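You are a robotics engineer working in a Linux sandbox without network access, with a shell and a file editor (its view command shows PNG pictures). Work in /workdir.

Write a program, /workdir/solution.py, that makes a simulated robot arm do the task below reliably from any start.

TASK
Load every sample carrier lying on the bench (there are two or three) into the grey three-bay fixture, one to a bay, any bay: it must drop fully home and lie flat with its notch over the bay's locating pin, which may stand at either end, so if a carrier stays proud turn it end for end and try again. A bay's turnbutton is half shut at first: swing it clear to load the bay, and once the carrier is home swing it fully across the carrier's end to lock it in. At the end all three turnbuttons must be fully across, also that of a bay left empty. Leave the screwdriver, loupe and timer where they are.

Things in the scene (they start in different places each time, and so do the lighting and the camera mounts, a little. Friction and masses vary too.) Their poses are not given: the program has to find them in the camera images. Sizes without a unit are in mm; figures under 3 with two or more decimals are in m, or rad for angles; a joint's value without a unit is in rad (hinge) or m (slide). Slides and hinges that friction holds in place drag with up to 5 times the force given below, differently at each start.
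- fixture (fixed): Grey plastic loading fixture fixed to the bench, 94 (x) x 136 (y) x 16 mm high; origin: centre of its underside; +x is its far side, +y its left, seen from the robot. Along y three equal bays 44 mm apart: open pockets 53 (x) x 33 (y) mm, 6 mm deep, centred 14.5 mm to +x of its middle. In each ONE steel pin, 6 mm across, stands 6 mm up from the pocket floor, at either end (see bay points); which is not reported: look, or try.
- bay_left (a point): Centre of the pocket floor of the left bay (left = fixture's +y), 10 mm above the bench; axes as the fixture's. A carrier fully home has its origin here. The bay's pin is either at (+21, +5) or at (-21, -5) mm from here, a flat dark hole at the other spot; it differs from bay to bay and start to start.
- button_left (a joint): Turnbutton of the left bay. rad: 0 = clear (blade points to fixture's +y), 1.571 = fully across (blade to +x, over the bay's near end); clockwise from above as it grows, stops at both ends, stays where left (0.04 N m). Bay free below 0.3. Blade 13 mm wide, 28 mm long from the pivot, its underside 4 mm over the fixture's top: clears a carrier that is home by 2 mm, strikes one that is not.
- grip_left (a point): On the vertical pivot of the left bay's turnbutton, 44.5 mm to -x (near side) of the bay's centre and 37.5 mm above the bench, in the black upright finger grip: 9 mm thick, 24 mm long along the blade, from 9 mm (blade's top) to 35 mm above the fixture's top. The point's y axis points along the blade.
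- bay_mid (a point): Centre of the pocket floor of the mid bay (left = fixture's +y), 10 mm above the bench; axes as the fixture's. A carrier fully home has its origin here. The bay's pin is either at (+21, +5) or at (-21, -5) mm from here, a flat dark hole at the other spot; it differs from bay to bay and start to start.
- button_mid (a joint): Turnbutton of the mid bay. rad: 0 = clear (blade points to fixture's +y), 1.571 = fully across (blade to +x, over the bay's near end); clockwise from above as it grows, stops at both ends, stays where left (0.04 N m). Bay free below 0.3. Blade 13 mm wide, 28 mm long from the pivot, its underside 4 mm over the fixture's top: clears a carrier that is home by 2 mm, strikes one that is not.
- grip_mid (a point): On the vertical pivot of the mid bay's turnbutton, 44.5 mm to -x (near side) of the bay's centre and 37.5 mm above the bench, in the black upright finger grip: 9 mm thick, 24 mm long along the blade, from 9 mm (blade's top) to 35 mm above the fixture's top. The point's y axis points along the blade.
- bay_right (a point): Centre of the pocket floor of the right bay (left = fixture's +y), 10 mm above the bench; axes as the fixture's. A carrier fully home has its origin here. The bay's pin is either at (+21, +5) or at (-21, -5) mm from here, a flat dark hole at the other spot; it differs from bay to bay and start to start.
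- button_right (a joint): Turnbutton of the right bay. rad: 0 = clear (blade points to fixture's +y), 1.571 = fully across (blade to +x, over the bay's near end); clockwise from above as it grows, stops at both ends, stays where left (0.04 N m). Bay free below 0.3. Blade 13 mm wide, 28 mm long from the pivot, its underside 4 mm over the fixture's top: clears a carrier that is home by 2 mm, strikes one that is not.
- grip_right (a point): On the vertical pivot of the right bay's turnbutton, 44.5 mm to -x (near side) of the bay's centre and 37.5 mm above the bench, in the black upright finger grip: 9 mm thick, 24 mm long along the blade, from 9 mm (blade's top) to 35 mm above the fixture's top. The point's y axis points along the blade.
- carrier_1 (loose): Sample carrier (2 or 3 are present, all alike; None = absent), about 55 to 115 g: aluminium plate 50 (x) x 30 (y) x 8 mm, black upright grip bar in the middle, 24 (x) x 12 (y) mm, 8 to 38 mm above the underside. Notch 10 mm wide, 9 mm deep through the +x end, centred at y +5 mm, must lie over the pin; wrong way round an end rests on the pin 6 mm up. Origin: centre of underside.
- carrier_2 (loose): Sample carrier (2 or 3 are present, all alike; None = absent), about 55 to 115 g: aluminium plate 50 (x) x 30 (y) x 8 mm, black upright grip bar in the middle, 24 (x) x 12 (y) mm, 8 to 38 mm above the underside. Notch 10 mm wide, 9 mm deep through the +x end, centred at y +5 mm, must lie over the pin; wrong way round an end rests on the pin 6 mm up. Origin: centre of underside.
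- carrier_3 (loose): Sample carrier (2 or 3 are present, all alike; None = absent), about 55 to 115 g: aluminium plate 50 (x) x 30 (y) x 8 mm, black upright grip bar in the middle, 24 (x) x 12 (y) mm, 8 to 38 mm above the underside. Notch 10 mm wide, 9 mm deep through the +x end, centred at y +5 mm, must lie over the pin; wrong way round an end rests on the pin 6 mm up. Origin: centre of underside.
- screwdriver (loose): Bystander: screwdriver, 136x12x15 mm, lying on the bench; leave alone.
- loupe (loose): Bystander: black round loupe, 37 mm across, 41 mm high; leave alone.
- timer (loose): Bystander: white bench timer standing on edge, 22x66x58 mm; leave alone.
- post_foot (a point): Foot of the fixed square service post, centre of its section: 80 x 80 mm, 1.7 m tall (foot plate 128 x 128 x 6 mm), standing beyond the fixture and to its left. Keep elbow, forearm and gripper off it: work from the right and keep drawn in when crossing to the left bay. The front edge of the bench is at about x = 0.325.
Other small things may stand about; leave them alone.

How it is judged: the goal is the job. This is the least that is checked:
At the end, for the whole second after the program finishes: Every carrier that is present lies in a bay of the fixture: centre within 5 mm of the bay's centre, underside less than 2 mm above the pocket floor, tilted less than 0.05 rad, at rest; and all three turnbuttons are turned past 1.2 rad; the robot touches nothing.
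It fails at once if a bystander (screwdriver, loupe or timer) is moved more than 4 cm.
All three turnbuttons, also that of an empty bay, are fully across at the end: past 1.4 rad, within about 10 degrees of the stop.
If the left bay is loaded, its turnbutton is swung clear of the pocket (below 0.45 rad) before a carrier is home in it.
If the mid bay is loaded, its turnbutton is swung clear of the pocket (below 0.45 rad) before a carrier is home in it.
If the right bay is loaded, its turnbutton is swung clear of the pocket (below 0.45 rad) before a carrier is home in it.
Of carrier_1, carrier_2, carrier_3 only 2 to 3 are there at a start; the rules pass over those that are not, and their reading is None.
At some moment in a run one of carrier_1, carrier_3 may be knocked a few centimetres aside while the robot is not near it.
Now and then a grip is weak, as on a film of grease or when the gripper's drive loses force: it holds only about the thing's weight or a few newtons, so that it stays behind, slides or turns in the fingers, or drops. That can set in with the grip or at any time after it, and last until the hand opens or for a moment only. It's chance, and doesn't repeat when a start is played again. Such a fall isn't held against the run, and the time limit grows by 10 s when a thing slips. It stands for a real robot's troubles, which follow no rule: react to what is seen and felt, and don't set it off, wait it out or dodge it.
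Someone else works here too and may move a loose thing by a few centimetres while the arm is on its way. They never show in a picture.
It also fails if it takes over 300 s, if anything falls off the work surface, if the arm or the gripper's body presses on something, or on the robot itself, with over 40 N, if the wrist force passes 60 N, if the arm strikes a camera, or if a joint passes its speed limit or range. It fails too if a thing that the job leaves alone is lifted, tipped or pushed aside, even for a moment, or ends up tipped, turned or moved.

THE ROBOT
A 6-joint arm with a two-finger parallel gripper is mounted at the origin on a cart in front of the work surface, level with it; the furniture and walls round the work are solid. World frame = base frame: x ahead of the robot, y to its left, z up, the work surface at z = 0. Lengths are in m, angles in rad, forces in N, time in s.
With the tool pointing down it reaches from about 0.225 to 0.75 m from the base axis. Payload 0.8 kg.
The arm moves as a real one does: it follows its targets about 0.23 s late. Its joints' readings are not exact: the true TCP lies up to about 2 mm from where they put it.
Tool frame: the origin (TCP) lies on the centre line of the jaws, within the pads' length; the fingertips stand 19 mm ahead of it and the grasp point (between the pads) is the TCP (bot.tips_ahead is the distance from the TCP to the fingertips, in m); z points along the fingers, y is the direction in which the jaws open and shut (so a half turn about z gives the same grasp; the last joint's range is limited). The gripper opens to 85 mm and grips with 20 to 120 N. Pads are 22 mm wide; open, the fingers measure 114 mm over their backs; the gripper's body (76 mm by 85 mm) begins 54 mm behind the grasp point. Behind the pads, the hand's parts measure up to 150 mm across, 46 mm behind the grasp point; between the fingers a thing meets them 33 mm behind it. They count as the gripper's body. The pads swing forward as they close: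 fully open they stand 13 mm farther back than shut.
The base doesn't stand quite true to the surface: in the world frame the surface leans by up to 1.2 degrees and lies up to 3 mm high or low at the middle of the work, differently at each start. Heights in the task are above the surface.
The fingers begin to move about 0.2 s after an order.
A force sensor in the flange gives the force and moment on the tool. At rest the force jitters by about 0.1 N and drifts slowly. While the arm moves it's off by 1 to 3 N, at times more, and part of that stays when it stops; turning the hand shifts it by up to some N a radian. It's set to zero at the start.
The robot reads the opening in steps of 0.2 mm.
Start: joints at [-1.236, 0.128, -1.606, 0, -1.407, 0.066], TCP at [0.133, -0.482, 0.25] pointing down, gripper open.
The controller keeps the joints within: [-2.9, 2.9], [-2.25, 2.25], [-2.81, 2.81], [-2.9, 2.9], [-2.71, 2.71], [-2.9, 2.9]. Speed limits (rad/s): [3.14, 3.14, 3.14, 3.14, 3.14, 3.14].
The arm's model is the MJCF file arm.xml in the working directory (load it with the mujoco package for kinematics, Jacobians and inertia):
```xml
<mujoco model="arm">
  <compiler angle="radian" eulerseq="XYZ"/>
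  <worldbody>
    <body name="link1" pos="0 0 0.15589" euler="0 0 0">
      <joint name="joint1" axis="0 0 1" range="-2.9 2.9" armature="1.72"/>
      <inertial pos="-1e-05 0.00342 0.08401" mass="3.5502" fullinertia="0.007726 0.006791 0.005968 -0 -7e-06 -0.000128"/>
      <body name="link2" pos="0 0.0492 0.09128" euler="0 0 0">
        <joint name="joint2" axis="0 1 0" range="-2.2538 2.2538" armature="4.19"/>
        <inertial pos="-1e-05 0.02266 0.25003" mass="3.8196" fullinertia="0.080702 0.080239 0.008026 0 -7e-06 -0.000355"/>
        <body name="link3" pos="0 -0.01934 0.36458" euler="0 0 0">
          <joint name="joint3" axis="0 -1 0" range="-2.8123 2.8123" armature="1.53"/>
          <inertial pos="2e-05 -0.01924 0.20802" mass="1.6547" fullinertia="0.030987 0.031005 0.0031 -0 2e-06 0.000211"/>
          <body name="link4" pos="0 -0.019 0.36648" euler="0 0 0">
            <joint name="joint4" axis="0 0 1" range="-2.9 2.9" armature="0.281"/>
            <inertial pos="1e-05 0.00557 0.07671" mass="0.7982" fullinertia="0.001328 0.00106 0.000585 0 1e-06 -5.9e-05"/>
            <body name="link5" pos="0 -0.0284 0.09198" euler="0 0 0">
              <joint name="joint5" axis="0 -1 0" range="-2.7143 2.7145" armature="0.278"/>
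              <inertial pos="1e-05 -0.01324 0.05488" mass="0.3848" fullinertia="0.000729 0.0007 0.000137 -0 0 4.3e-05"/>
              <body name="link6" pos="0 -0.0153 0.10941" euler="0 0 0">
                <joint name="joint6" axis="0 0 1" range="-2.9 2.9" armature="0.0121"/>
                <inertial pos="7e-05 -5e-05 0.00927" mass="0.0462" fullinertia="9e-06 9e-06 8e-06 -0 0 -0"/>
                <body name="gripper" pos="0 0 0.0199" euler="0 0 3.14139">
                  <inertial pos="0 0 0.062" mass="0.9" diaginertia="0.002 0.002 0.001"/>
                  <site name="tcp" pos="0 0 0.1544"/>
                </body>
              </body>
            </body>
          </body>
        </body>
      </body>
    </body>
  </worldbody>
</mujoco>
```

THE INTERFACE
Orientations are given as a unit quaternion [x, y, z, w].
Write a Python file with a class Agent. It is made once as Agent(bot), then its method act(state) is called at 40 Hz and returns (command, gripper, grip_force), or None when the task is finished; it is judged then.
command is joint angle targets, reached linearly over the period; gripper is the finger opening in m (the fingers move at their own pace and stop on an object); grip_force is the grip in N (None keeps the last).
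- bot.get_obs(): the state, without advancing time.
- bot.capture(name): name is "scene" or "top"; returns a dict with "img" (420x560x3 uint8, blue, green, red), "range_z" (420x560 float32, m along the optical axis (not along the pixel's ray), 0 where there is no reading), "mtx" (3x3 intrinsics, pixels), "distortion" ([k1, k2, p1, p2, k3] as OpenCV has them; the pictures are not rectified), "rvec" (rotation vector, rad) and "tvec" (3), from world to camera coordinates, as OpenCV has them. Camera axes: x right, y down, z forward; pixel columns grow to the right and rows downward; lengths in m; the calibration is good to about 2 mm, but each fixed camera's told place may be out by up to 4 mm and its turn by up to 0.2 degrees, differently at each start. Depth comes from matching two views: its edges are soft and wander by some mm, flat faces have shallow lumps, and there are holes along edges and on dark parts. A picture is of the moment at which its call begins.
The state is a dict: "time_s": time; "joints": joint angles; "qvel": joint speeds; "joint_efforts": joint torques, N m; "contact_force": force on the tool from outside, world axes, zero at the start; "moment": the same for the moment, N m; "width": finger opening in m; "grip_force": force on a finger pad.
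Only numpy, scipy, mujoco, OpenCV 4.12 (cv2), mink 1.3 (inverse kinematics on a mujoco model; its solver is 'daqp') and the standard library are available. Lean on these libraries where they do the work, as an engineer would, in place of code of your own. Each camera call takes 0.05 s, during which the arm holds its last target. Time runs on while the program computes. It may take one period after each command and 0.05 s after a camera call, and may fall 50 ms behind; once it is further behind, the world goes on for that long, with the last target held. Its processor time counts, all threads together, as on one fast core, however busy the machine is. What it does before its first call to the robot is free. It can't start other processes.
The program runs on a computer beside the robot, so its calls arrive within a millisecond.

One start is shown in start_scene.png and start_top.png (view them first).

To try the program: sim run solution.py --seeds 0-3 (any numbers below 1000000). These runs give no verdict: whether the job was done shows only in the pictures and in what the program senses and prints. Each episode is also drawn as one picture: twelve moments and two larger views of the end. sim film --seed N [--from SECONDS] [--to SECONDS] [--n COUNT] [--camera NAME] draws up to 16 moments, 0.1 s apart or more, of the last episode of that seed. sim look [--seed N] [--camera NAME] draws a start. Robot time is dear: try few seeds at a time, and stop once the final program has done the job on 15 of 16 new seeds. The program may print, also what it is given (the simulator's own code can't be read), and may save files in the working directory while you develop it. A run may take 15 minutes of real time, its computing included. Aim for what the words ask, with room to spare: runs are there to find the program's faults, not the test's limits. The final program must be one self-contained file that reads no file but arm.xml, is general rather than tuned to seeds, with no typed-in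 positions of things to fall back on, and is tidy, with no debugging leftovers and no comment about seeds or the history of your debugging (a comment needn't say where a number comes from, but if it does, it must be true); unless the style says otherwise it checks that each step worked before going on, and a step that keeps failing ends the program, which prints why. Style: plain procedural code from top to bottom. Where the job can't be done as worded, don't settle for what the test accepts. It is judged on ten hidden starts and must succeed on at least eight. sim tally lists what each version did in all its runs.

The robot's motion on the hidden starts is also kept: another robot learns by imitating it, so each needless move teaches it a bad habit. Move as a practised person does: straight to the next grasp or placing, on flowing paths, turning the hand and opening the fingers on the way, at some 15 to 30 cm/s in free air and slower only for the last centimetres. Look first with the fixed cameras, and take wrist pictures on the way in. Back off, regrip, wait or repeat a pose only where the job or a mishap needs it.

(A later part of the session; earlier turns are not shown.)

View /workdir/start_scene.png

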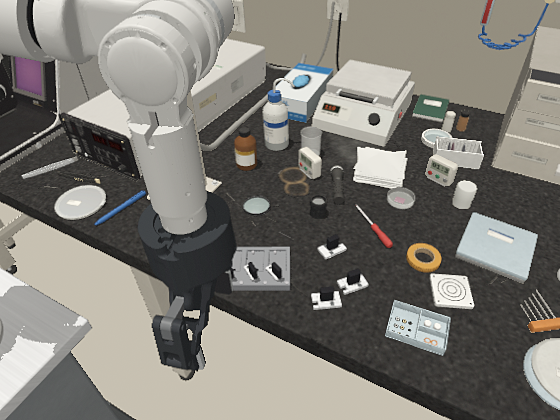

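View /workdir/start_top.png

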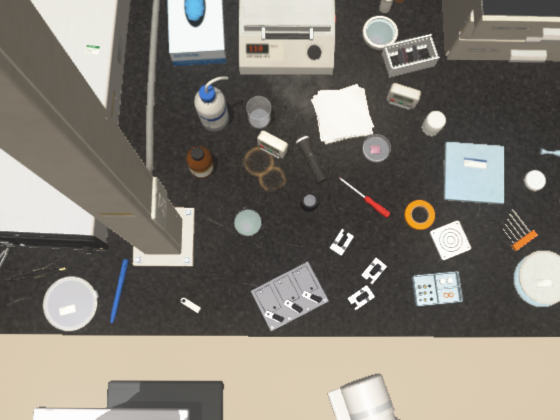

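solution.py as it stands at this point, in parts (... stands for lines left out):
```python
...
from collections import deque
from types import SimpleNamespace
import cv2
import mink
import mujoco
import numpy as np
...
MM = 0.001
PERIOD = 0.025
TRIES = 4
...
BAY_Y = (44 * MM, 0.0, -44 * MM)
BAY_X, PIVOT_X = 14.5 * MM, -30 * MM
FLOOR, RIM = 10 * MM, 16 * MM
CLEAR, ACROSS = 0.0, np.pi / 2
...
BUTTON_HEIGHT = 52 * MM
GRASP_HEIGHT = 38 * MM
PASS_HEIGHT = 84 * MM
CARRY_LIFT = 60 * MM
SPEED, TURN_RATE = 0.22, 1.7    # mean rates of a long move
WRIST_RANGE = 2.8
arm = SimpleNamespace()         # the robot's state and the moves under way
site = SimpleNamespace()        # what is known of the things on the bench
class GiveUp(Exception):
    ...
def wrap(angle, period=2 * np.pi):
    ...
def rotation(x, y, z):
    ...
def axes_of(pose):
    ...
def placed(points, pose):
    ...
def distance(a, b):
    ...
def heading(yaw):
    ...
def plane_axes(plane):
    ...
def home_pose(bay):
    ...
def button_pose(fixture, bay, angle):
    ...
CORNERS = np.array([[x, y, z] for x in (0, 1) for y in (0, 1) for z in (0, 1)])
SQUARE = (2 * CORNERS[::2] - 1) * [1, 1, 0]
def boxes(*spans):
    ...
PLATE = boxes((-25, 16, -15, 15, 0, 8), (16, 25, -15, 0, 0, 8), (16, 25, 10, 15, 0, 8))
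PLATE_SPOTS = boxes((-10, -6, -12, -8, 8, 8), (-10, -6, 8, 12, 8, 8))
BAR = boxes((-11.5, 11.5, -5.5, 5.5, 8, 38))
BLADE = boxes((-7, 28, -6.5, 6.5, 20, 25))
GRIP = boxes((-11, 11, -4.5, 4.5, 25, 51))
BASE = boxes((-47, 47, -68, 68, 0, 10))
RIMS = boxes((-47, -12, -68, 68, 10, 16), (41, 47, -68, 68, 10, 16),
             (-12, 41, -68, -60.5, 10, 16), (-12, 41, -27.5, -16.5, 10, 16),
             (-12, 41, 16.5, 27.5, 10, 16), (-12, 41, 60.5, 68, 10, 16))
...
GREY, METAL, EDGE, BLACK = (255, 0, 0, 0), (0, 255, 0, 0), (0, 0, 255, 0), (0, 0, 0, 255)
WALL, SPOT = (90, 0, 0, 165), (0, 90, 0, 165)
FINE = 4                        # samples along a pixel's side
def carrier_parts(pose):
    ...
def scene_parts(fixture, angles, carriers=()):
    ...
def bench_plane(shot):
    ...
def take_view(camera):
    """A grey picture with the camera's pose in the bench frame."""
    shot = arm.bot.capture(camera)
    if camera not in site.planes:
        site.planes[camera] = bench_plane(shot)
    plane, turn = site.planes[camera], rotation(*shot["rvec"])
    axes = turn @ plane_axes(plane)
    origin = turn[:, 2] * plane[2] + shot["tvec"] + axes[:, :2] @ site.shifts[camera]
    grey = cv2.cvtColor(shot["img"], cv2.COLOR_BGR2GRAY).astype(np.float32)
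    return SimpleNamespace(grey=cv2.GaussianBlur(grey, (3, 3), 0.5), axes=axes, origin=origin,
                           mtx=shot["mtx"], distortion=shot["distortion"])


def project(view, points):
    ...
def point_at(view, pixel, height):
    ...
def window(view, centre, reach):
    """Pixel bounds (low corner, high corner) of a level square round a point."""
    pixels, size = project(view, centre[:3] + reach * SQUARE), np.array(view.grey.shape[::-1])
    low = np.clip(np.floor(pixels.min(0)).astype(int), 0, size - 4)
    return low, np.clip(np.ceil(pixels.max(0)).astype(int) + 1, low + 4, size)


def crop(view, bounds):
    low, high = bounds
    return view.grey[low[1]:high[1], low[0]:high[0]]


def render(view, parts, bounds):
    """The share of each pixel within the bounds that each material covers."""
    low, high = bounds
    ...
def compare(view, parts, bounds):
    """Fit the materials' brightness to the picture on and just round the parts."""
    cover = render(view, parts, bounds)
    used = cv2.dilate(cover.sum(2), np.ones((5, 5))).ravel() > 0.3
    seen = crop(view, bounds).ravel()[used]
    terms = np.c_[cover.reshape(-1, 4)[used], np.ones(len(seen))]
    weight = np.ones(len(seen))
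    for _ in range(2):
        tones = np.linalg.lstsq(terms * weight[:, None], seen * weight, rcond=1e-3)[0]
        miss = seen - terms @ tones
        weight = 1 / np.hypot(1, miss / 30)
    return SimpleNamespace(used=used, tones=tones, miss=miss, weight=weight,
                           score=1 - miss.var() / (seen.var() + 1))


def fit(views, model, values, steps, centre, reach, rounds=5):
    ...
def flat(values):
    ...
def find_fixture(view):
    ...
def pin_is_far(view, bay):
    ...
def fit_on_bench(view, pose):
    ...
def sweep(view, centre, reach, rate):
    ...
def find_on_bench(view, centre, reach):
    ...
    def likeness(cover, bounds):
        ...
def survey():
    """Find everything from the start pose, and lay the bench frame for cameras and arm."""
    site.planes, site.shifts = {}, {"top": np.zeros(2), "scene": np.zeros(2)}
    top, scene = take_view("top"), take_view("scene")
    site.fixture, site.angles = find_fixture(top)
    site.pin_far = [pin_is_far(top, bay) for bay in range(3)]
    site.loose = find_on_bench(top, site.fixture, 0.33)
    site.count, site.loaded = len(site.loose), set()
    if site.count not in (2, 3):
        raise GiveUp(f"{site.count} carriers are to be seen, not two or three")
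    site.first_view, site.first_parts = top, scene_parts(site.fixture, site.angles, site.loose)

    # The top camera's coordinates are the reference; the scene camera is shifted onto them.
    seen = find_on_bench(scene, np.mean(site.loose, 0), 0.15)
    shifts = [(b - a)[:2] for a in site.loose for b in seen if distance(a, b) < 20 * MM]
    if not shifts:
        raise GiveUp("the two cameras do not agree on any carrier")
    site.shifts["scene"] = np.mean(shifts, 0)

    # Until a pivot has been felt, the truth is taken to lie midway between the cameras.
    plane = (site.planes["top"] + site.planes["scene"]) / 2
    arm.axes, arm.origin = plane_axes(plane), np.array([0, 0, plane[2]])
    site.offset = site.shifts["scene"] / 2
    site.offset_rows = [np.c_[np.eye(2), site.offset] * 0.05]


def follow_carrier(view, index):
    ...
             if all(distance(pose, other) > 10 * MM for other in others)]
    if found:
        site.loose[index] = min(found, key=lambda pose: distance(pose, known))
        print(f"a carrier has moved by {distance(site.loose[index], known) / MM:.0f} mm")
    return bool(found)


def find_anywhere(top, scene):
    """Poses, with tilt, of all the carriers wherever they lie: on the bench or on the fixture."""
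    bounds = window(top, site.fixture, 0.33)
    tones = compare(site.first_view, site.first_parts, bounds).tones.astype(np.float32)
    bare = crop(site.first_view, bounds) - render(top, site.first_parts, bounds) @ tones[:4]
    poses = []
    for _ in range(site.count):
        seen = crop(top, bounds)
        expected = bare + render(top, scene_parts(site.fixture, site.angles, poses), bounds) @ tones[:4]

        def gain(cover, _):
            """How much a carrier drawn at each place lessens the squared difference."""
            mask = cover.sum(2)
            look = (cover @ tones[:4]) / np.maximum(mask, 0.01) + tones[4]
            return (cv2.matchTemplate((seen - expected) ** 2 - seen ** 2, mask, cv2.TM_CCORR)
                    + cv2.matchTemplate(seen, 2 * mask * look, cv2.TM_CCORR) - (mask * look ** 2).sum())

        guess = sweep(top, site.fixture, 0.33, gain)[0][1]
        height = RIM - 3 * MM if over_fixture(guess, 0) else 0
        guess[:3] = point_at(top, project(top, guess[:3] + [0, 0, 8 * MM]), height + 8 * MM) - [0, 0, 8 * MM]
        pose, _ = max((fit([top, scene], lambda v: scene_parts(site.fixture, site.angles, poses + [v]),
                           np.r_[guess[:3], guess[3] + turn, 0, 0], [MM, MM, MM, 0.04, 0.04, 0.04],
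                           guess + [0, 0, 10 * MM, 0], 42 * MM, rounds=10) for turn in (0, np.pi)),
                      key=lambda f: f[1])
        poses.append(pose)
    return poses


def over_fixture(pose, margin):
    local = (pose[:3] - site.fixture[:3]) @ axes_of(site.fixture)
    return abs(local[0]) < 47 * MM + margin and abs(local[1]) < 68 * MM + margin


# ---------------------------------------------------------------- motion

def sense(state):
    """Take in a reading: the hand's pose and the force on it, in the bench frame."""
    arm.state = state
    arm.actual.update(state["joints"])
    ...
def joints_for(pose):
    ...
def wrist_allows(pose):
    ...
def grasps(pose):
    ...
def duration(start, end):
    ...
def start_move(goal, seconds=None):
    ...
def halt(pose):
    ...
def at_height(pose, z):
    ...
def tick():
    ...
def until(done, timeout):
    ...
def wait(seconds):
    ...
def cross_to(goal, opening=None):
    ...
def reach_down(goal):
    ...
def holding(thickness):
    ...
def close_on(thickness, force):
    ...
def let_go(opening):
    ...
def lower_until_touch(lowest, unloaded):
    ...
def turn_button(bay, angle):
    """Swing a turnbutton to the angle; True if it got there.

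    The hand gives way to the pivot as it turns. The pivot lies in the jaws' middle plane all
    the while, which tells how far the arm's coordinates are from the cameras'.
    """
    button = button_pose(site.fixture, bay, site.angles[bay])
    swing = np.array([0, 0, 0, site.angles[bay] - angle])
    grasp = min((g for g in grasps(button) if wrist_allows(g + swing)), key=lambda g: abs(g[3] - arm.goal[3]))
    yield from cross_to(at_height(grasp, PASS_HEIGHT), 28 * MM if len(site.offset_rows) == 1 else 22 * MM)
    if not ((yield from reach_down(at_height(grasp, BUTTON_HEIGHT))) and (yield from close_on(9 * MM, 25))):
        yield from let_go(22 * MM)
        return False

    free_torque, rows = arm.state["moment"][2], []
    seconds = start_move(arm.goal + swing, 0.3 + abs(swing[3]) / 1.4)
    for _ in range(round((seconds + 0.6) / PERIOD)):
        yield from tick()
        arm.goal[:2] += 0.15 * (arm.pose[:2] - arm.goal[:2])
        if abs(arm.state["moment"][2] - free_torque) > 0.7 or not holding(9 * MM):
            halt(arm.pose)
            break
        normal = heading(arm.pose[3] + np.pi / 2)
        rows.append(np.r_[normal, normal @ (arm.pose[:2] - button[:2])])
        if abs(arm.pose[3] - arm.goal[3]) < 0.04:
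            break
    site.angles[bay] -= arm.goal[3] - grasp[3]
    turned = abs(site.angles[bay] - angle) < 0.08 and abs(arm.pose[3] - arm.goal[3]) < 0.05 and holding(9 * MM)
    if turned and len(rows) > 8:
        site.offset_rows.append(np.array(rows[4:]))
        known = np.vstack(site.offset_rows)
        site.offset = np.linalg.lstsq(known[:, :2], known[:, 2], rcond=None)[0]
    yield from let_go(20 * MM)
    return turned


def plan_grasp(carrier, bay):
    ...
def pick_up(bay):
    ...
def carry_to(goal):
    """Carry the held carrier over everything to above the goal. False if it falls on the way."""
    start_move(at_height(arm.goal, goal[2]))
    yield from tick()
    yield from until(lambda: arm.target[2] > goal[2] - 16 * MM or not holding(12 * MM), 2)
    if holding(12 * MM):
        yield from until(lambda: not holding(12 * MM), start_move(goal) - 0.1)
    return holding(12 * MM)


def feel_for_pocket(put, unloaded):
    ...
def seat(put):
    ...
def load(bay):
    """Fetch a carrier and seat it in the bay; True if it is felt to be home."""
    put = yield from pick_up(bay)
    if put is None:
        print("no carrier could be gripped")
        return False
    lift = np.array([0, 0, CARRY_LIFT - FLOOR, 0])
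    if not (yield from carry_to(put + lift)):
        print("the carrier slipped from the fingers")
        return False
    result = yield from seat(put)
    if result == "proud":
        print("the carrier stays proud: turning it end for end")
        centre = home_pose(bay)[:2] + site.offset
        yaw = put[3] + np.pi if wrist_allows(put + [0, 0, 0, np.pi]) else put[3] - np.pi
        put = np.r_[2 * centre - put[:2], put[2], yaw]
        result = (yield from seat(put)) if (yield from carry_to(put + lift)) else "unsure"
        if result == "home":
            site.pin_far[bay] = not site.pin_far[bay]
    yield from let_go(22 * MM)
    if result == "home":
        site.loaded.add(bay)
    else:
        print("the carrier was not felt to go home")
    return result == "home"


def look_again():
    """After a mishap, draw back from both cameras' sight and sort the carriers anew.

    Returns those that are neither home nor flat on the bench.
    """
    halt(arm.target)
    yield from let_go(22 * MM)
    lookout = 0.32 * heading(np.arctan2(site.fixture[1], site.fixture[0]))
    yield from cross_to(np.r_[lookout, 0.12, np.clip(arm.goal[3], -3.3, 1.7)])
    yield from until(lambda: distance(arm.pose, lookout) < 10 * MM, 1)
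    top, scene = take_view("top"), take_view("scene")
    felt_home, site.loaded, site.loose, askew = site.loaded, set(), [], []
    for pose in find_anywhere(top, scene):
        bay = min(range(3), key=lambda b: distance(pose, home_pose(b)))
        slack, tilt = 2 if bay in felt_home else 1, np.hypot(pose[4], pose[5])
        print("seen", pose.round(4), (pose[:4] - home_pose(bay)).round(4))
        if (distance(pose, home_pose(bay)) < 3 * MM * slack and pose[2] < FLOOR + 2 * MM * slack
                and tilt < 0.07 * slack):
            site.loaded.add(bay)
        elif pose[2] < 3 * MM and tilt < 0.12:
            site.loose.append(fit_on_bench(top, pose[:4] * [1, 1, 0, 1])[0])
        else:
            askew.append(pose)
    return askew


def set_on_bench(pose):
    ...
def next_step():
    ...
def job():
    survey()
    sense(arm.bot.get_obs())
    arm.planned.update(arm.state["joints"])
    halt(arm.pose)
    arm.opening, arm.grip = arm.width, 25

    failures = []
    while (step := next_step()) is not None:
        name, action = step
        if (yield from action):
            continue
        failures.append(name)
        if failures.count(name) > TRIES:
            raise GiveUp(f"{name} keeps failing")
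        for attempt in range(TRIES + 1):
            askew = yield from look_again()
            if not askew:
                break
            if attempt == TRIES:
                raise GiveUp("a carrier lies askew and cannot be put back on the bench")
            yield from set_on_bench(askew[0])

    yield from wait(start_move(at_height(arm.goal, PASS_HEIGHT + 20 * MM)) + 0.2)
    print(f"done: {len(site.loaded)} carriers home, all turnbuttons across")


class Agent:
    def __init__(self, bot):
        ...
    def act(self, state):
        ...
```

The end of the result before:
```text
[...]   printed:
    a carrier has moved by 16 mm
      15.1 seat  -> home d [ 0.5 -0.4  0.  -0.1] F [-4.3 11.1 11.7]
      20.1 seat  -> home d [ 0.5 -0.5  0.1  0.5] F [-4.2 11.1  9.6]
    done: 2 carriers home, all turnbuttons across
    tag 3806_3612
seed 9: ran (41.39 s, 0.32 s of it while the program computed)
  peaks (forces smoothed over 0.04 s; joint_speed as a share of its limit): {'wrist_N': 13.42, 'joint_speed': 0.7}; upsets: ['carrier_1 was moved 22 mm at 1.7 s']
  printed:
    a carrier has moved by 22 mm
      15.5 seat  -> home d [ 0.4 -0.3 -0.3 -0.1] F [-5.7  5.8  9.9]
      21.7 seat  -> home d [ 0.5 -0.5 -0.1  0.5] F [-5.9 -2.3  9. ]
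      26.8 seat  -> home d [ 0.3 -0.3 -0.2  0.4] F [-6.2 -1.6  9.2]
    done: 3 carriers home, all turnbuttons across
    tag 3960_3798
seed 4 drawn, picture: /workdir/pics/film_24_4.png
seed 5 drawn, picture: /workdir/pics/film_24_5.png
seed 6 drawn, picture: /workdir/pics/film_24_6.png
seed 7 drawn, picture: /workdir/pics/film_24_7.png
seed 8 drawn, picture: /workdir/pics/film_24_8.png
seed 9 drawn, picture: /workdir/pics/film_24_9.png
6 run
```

```bash
cd /workdir; python pl.py logs/3884_3655.pkl 15 24 a.png; python - <<'E'
import pickle,cv2,numpy as np
V,site=pickle.load(open('logs/3884_3655_v.pkl','rb'))
cv2.imwrite('b.png',cv2.resize(np.hstack([V[-1][2].grey,V[-2][2].grey]).astype(np.uint8),None,fx=1.5,fy=1.5))
E
sim film --seed 5 --from 17 --to 20 --n 12
```

View /workdir/a.png

View /workdir/b.png

```text
picture: /workdir/pics/part_0_5.png
```

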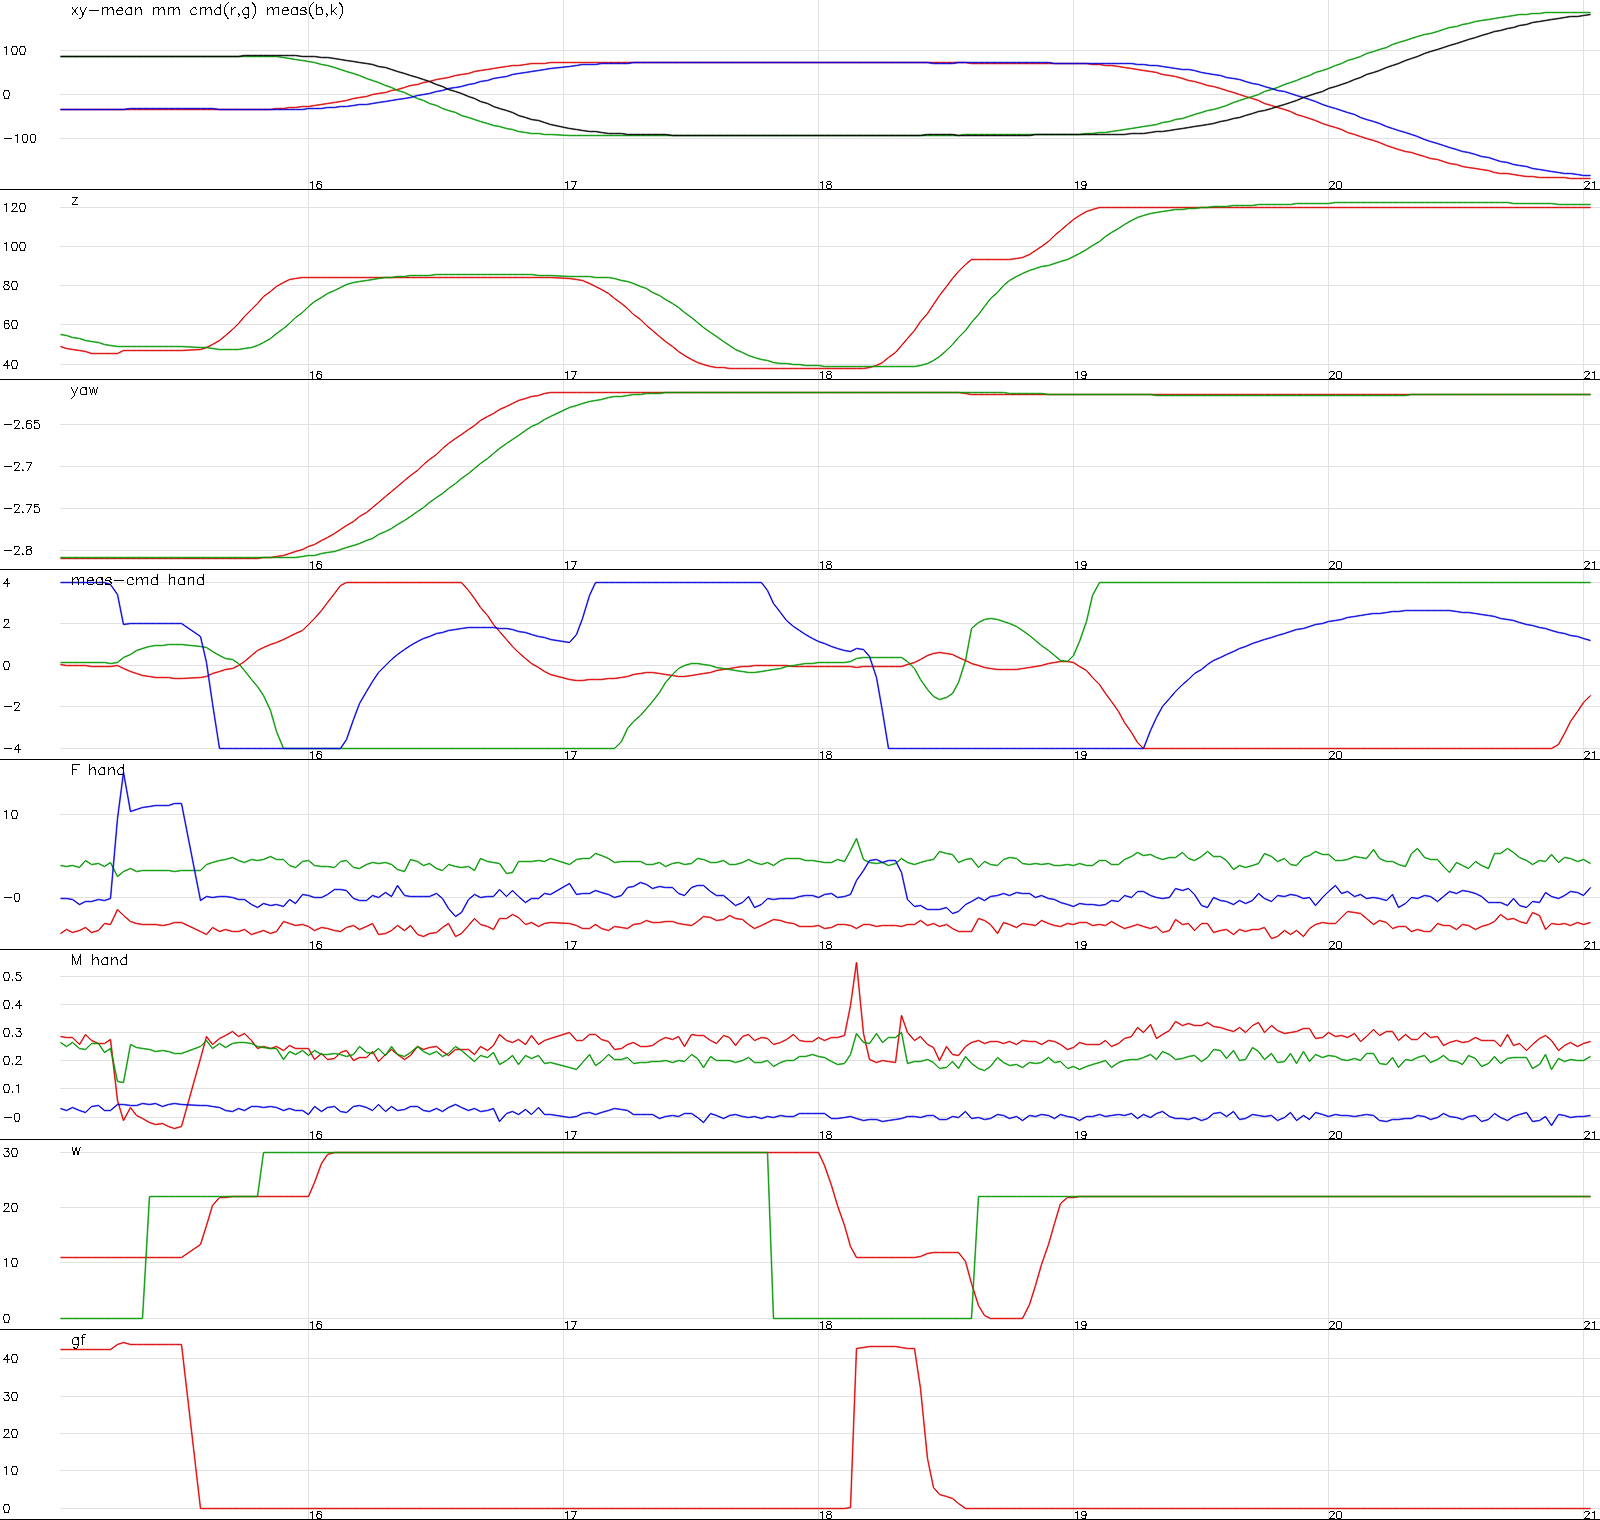

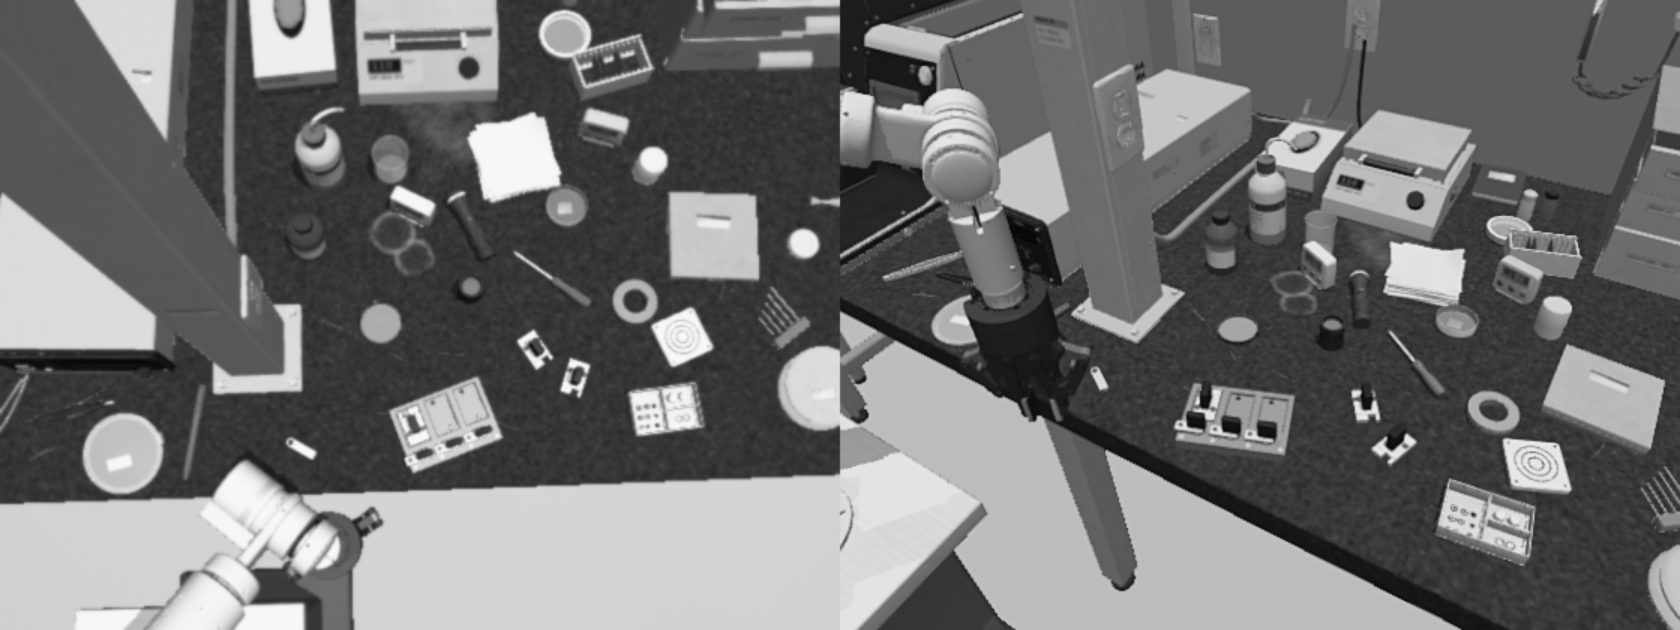

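```bash
cd /workdir; python - <<'E'
s=open('solution.py').read()
def rep(a,b):
    global s
    assert s.count(a)==1,a
    s=s.replace(a,b)
rep("""    return SimpleNamespace(grey=cv2.GaussianBlur(grey, (3, 3), 0.5), axes=axes, origin=origin,
                           mtx=shot["mtx"], distortion=shot["distortion"])""","""    return SimpleNamespace(grey=cv2.GaussianBlur(grey, (3, 3), 0.5), depth=shot["range_z"],
                           axes=axes, origin=origin, mtx=shot["mtx"], distortion=shot["distortion"])""")
rep("""def crop(view, bounds):
    low, high = bounds
    return view.grey[""","""def crop(image, bounds):
    low, high = bounds
    return image[""")
s=s.replace("crop(view, bounds)","crop(view.grey, bounds)")
rep("""    site.first_view, site.first_parts =""","""    site.middle = (site.fixture + np.mean(site.loose, 0)) / 2
    site.first_view, site.first_parts =""")
a=s.index("def find_anywhere");b=s.index("def over_fixture")
s=s[:a]+'''def find_anywhere(top, scene):
    """Poses, with tilt, of all the carriers wherever they lie: on the bench or on the fixture.

    Each is put where it best explains how the top picture differs from a bare bench and fixture.
    """
    first, bounds = site.first_view, window(top, site.middle, 0.22)
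    tones = compare(first, site.first_parts, bounds).tones.astype(np.float32)
    bare = crop(first.grey, bounds) - render(top, site.first_parts, bounds) @ tones[:4]
    robot = (top.depth > 0) & (first.depth > 0) & (np.abs(top.depth - first.depth) > 0.09)
    robot = crop(cv2.dilate(robot.astype(np.uint8), np.ones((9, 9))), bounds) > 0
    poses = []
    for _ in range(site.count):
        expected = bare + render(top, scene_parts(site.fixture, site.angles, poses), bounds) @ tones[:4]
        seen = np.where(robot, expected, crop(top.grey, bounds))

        def gain(cover, _):
            """How much a carrier drawn at each place lessens the squared difference."""
            mask = cover.sum(2)
            look = (cover @ tones[:4]) / np.maximum(mask, 0.01) + tones[4]
            return (cv2.matchTemplate((seen - expected) ** 2 - seen ** 2, mask, cv2.TM_CCORR)
                    + cv2.matchTemplate(seen, 2 * mask * look, cv2.TM_CCORR) - (mask * look ** 2).sum())

        guess = sweep(top, site.middle, 0.22, gain)[0][1]
        height = RIM - 3 * MM if over_fixture(guess, 0) else 0
        guess[:3] = point_at(top, project(top, guess[:3] + [0, 0, 8 * MM]), height + 8 * MM) - [0, 0, 8 * MM]
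        pose, _ = max((fit([top, scene], lambda v: scene_parts(site.fixture, site.angles, poses + [v]),
                           np.r_[guess[:3], guess[3] + turn, 0, 0], [MM, MM, MM, 0.04, 0.04, 0.04],
                           guess + [0, 0, 10 * MM, 0], 42 * MM, rounds=10) for turn in (0, np.pi)),
                      key=lambda f: f[1])
        poses.append(pose)
    return poses


'''+s[b:]
rep("""            halt(arm.pose)
            break
""","""            print(f"turnbutton {bay} does not follow the hand")
            halt(arm.pose)
            yield from wait(start_move(np.r_[arm.goal[:3], grasp[3]]) + 0.2)
            break
""")
rep('''    """Carry the held carrier over everything to above the goal. False if it falls on the way."""
''','''    """Carry the held carrier to the goal, curving in along the row of bays. False if it falls."""
''')
rep("""        yield from until(lambda: not holding(12 * MM), start_move(goal) - 0.1)
    return holding(12 * MM)
""","""        seconds, across = duration(arm.goal, goal), np.r_[heading(site.fixture[3]), 0, 0]
        sidestep = arm.goal + across * (across @ (goal - arm.goal))
        start_move(sidestep, max(seconds / 2, duration(arm.goal, sidestep)))
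        start_move(goal, seconds)
        if (yield from until(lambda: not holding(12 * MM), seconds - 0.1)):
            halt(at_height(arm.target, goal[2]))
    return holding(12 * MM)


def spot_dropped():
    \"\"\"Look from where the hand is for a dropped carrier; note it if it stands on the bench.\"\"\"
    arm.opening, fell_at = 30 * MM, at_height(arm.pose, 0)
    yield from wait(0.4)
    found = [pose for pose in find_on_bench(take_view("scene"), fell_at, 0.1)
             if not over_fixture(pose, 30 * MM) and all(distance(pose, other) > 45 * MM for other in site.loose)]
    if len(found) == 1:
        site.loose += found
    return len(found) == 1
""")
rep('''    """Fetch a carrier and seat it in the bay; True if it is felt to be home."""''','''    """Fetch a carrier and seat it in the bay. False if a mishap leaves its whereabouts in doubt."""''')
rep("""        print("the carrier slipped from the fingers")
        return False""","""        print("the carrier slipped from the fingers")
        return (yield from spot_dropped())""")
rep("""    halt(arm.target)
    yield from let_go(22 * MM)
    lookout""","""    if arm.opening == 0:
        yield from let_go(22 * MM)
    lookout""")
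rep("""    for pose in find_anywhere(top, scene):
""","""    poses = find_anywhere(top, scene)
    site.angles, _ = fit([top, scene], lambda v: scene_parts(site.fixture, v, poses), site.angles,
                         [0.1] * 3, site.fixture, 90 * MM)
    for pose in poses:
""")
rep("""        print("seen", pose.round(4), (pose[:4] - home_pose(bay)).round(4))
""","")
rep("""    yield from let_go(20 * MM)
    return turned""","""    if not turned:
        site.loaded.discard(bay)
    yield from let_go(22 * MM)
    return turned""")
rep("""    failures = []
    while (step := next_step()) is not None:
        name, action = step
        if (yield from action):
            continue
        failures.append(name)
        if failures.count(name) > TRIES:
            raise GiveUp(f"{name} keeps failing")
""","""    begun = []
    while (step := next_step()) is not None:
        name, action = step
        if begun.count(name) > TRIES:
            raise GiveUp(f"{name} keeps failing")
        begun.append(name)
        if (yield from action):
            continue
""")
open('solution.py','w').write(s)
E
cat >> devtail.py <<'E'
np.set_printoptions(suppress=True,linewidth=200)
_fa=find_anywhere
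def find_anywhere(t,s):
    P=_fa(t,s)
    for p in P:
        l=(p[:3]-site.fixture[:3])@axes_of(site.fixture)*1000
        print('    seen',l.round(1),np.round([wrap(p[3]-site.fixture[3]),*p[4:]],2))
    return P
E
cat > inject.py <<'E'
# forced drops: let the carrier go when it passes a given fixture-frame y
_ct=carry_to;_inj=SimpleNamespace(y=None,n=0,t=0,done=set())
_YS=[-.085,-.03,-.065,0.0,-.05,-.1,-.075,.02]
def carry_to(goal):
    k=len(site.loaded)
    if k not in _inj.done:
        _inj.done.add(k);gy=((goal[:3]-site.fixture[:3])@axes_of(site.fixture))[1]
        ys=[y for y in _YS if y<gy-.012];_inj.y=ys[(int(site.fixture[0]*1e4)+3*k)%len(ys)]
    r=yield from _ct(goal);_inj.y=None
    return r
_B=Agent
class Agent(_B):
    def act(s,st):
        if _inj.t>-10: st=dict(st,width=min(st['width'],.012)) if arm.__dict__.get('opening')==0 and _inj.n else st
        r=_B.act(s,st);_inj.t-=1
        if r is None: return r
        if _inj.y is not None and ((arm.target[:3]-site.fixture[:3])@axes_of(site.fixture))[1]>_inj.y:
            print('  inject drop',_inj.y,round(st['time_s'],1));_inj.y=None;_inj.t=5;_inj.n=1
        return (r[0],.0135,r[2]) if _inj.t>0 else r
E
cat solution.py devtail.py inject.py > inj.py; sim run inj.py --seeds 4-7 | grep -v "turn_button.*True"
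```

```text
seed 4: ran (64.12 s, 4.47 s of it while the program computed)
  peaks (forces smoothed over 0.04 s; joint_speed as a share of its limit): {'wrist_N': 13.2, 'joint_speed': 0.5}
  printed:
      inject drop -0.075 13.9
    the carrier slipped from the fingers
        seen [   6.7 -189.5    0.7] [-0.23  0.   -0.01]
        seen [  8.7 -39.8  15.4] [-0.22  0.1   0.11]
      16.3 look_again () -> 1 
      21.6 set_on_bench  -> None 
        seen [ -58.2 -141.3   -0.5] [-0.19  0.   -0.01]
        seen [   6.8 -189.5    0.6] [-0.23  0.   -0.01]
      24.0 look_again () -> 0 
      30.0 seat  -> home d [ 0.4 -0.3  0.   0.5] F [-0.1  8.8 11.2]
      inject drop -0.1 33.6
      35.3 seat  -> unsure d [ 0.   0.  -2.4  0. ] F [1.6 7.  0.3]
    the carrier was not felt to go home
        seen [14.5  0.  10.5] [0.02 0.   0.01]
        seen [  7.6 -73.5   5.7] [ 1.41  0.11 -0.01]
      37.4 look_again () -> 1 
      41.3 set_on_bench  -> None 
        seen [14.7  0.2 10.1] [0.02 0.01 0.01]
        seen [  7.6 -73.3   5.9] [ 1.41  0.1  -0.02]
      43.5 look_again () -> 1 
      47.5 set_on_bench  -> None 
        seen [14.6  0.1 10.4] [0.02 0.01 0.01]
        seen [  7.2 -73.3   6.3] [ 1.42  0.12 -0.01]
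      49.7 look_again () -> 1 
      53.6 set_on_bench  -> None 
        seen [14.7  0.1 10.4] [0.02 0.01 0.01]
        seen [  7.6 -73.5   5.7] [ 1.41  0.11 -0.01]
      55.9 look_again () -> 1 
      59.7 set_on_bench  -> None 
        seen [14.6  0.1 10.4] [0.02 0.   0.01]
        seen [  7.1 -73.3   6.4] [ 1.41  0.13 -0.01]
      62.0 look_again () -> 1 
    giving up: a carrier lies askew and cannot be put back on the bench
    tag 3875_3734
seed 5: ran (68.71 s, 8.68 s of it while the program computed)
  peaks (forces smoothed over 0.04 s; joint_speed as a share of its limit): {'wrist_N': 26.9, 'joint_speed': 0.73}; upsets: ['carrier_3 knocked at 61.9 s']
  printed:
      inject drop -0.05 13.3
    the carrier slipped from the fingers
        seen [  55.8 -161.7   -0.1] [-2.94  0.01  0.01]
        seen [  -4.6 -197.8   -0.4] [2.45 0.01 0.01]
        seen [  5.2 -22.6  14.4] [ 1.13 -0.04 -0.  ]
      15.6 look_again () -> 1 
      21.3 set_on_bench  -> None 
        seen [ -68.2 -147.5   -1.3] [ 1.14 -0.   -0.01]
        seen [  55.8 -161.7   -0.1] [-2.94  0.01  0.01]
        seen [  -4.5 -197.7   -0.3] [2.45 0.01 0.01]
      23.8 look_again () -> 0 
      31.2 feel_for_pocket  -> True 
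      31.2 seat  -> home d [ 1.3 -0.8  0.2 -0.4] F [ 1.5  1.8 15.4]
      inject drop -0.075 34.9
    the carrier slipped from the fingers
        seen [  -4.5 -197.8   -0.6] [2.45 0.01 0.01]
        seen [13.6 43.8  9.4] [ 0.01  0.02 -0.01]
        seen [  5.3 -13.3   3.8] [-1.57 -0.33  0.13]
      37.2 look_again () -> 1 
      41.3 set_on_bench  -> None 
        seen [  -4.5 -197.8   -0.6] [2.45 0.01 0.01]
        seen [13.8 43.8  9. ] [ 0.02  0.02 -0.02]
        seen [13.7 44.   9.8] [ 0.01  0.03 -0.02]
      43.3 look_again () -> 0 
      46.3 turn_button (1, 1.5707963267948966) -> False off [ 2.44 -0.37] ang [-0.06 -0.05 -0.05]
        seen [  -4.5 -197.8   -0.6] [2.45 0.01 0.01]
        seen [13.9 43.9  8.6] [ 0.02  0.02 -0.02]
        seen [13.7 44.   9.7] [ 0.01  0.03 -0.01]
      47.9 look_again () -> 0 
      50.9 turn_button (1, 1.5707963267948966) -> False off [ 2.44 -0.37] ang [-0.06 -0.05 -0.05]
        seen [  -4.5 -197.8   -0.6] [2.45 0.01 0.01]
        seen [13.7 43.8  9. ] [ 0.01  0.02 -0.01]
        seen [13.6 43.8  9.2] [ 0.02  0.02 -0.01]
      52.4 look_again () -> 0 
      55.4 turn_button (1, 1.5707963267948966) -> False off [ 2.44 -0.37] ang [-0.06 -0.06 -0.05]
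        seen [  -4.5 -197.8   -0.6] [2.45 0.01 0.01]
        seen [14.  43.9  8.5] [ 0.02  0.02 -0.02]
        seen [13.8 43.9  9.2] [ 0.02  0.02 -0.02]
      56.9 look_again () -> 0 
      60.0 turn_button (1, 1.5707963267948966) -> False off [ 2.44 -0.37] ang [-0.06 -0.05 -0.05]
        seen [  -4.5 -197.8   -0.6] [2.45 0.01 0.01]
        seen [13.6 43.7  9.3] [ 0.02  0.02 -0.01]
        seen [13.8 43.7  9.7] [ 0.02  0.02 -0.02]
      61.5 look_again () -> 0 
      64.6 turn_button (1, 1.5707963267948966) -> False off [ 2.44 -0.37] ang [-0.06 -0.06 -0.05]
        seen [  -1.6 -238.1   -0.4] [2.48 0.   0.01]
        seen [13.6 43.8  9.5] [ 0.01  0.02 -0.01]
        seen [13.8 43.7  9.4] [ 0.02  0.02 -0.02]
      66.2 look_again () -> 0 
    giving up: locking turnbutton 1 keeps failing
    tag 3884_3655
seed 6: ran (50.73 s, 1.9 s of it while the program computed)
  peaks (forces smoothed over 0.04 s; joint_speed as a share of its limit): {'wrist_N': 15.72, 'joint_speed': 0.72}; upsets: ['carrier_1 knocked at 24.0 s']
  printed:
      inject drop -0.05 14.1
    the carrier slipped from the fingers
        seen [ -52.2 -131.4   -0.9] [-2.79  0.    0.01]
        seen [ 19.  -45.5  15.6] [ 0.76  0.01 -0.  ]
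      16.5 look_again () -> 1 
      22.1 set_on_bench  -> None 
        seen [-20.  -85.1  -0.6] [-3.06  0.01  0.01]
        seen [   0.4 -190.7   -0.2] [ 0.78 -0.   -0.01]
      24.9 look_again () -> 0 
      31.4 seat  -> home d [ 0.3 -0.3  0.2 -0. ] F [ 1.2 -5.9 11.3]
      inject drop -0.085 33.7
      37.4 feel_for_pocket  -> True 
      37.4 seat  -> unsure d [ 0.8 -0.5  9.6  0.2] F [-9.3 -3.1  8.2]
    the carrier was not felt to go home
        seen [ 15.5 -43.6   9.8] [0.   0.01 0.01]
        seen [13.7 -0.2  9.8] [0.01 0.02 0.01]
      39.5 look_again () -> 0 
    done: 2 carriers home, all turnbuttons across
    tag 3861_3811
seed 7: ran (96.67 s, 5.94 s of it while the program computed)
  peaks (forces smoothed over 0.04 s; joint_speed as a share of its limit): {'wrist_N': 33.11, 'joint_speed': 0.59}; upsets: ['carrier_1 knocked at 33.3 s']
  printed:
      inject drop 0.0 13.2
      16.7 feel_for_pocket  -> False 
      16.7 seat  -> proud d [ 3.9 -4.6 23.4  0.5] F [-8.7  1.  16.3]
    the carrier stays proud: turning it end for end
    the carrier was not felt to go home
        seen [ -63.8 -137.5   -0.3] [-0.24  0.   -0.01]
        seen [   4.3 -197.5    0.1] [ 1.46 -0.01  0.01]
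        seen [24.5 33.9 16. ] [2.56 0.09 0.12]
      18.2 look_again () -> 1 
      23.7 set_on_bench  -> None 
        seen [  64.1 -149.4   -0.2] [2.58 0.01 0.01]
        seen [ -63.8 -137.5   -0.4] [-0.24  0.   -0.01]
        seen [   4.4 -197.6   -0.1] [ 1.46 -0.01  0.01]
      26.3 look_again () -> 0 
      32.8 seat  -> home d [ 0.5 -0.4  0.1  0.1] F [-7.2  2.6 13.8]
    a carrier has moved by 55 mm
      inject drop -0.1 36.9
    the carrier slipped from the fingers
        seen [   4.7 -200.9   -0. ] [ 1.43 -0.01  0.01]
        seen [ -11.  -159.4   -0. ] [ 0.07 -0.01 -0.01]
        seen [15.6 43.6  9.7] [-3.13  0.    0.03]
      39.4 look_again () -> 0 
    the carrier slipped from the fingers
      48.4 seat  -> home d [ 0.4 -0.4 -0.1 -0. ] F [-6.8  2.3 10.6]
      inject drop -0.065 52.6
      56.2 feel_for_pocket  -> False 
      56.2 seat  -> proud d [ 3.5 -3.5 10.   0.4] F [-9.2  1.8 11.6]
    the carrier stays proud: turning it end for end
    the carrier was not felt to go home
        seen [15.7 43.7 10.1] [-3.13 -0.01  0.03]
        seen [14.6  2.2 10.5] [ 0.02  0.02 -0.01]
        seen [14.9  2.3 10.4] [ 0.02  0.03 -0.02]
      58.1 look_again () -> 0 
    turnbutton 2 does not follow the hand
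      64.4 turn_button (2, 1.5707963267948966) -> False off [-0.55 -0.31] ang [ 0.   -0.01 -0.01]
        seen [14.7  1.9  9.3] [ 0.01  0.   -0.  ]
        seen [15.6 43.5 10.1] [-3.13  0.    0.02]
        seen [ 14.5 -45.   13.2] [3.1  0.22 0.01]
      66.2 look_again () -> 1 
      72.4 set_on_bench  -> None 
        seen [   5.6 -201.1   -0.2] [3.11 0.01 0.02]
        seen [14.5  1.9  9.5] [0.01 0.   0.  ]
        seen [15.7 43.6 10. ] [-3.13 -0.    0.03]
      75.2 look_again () -> 0 
      82.0 seat  -> home d [ 0.3 -0.3 -0.  -0.1] F [-6.7  2.3 11.1]
    done: 3 carriers home, all turnbuttons across
    tag 3883_3626
seed 4 drawn, picture: /workdir/pics/film_28_4.png
seed 5 drawn, picture: /workdir/pics/film_28_5.png
seed 6 drawn, picture: /workdir/pics/film_28_6.png
seed 7 drawn, picture: /workdir/pics/film_28_7.png
4 run
```

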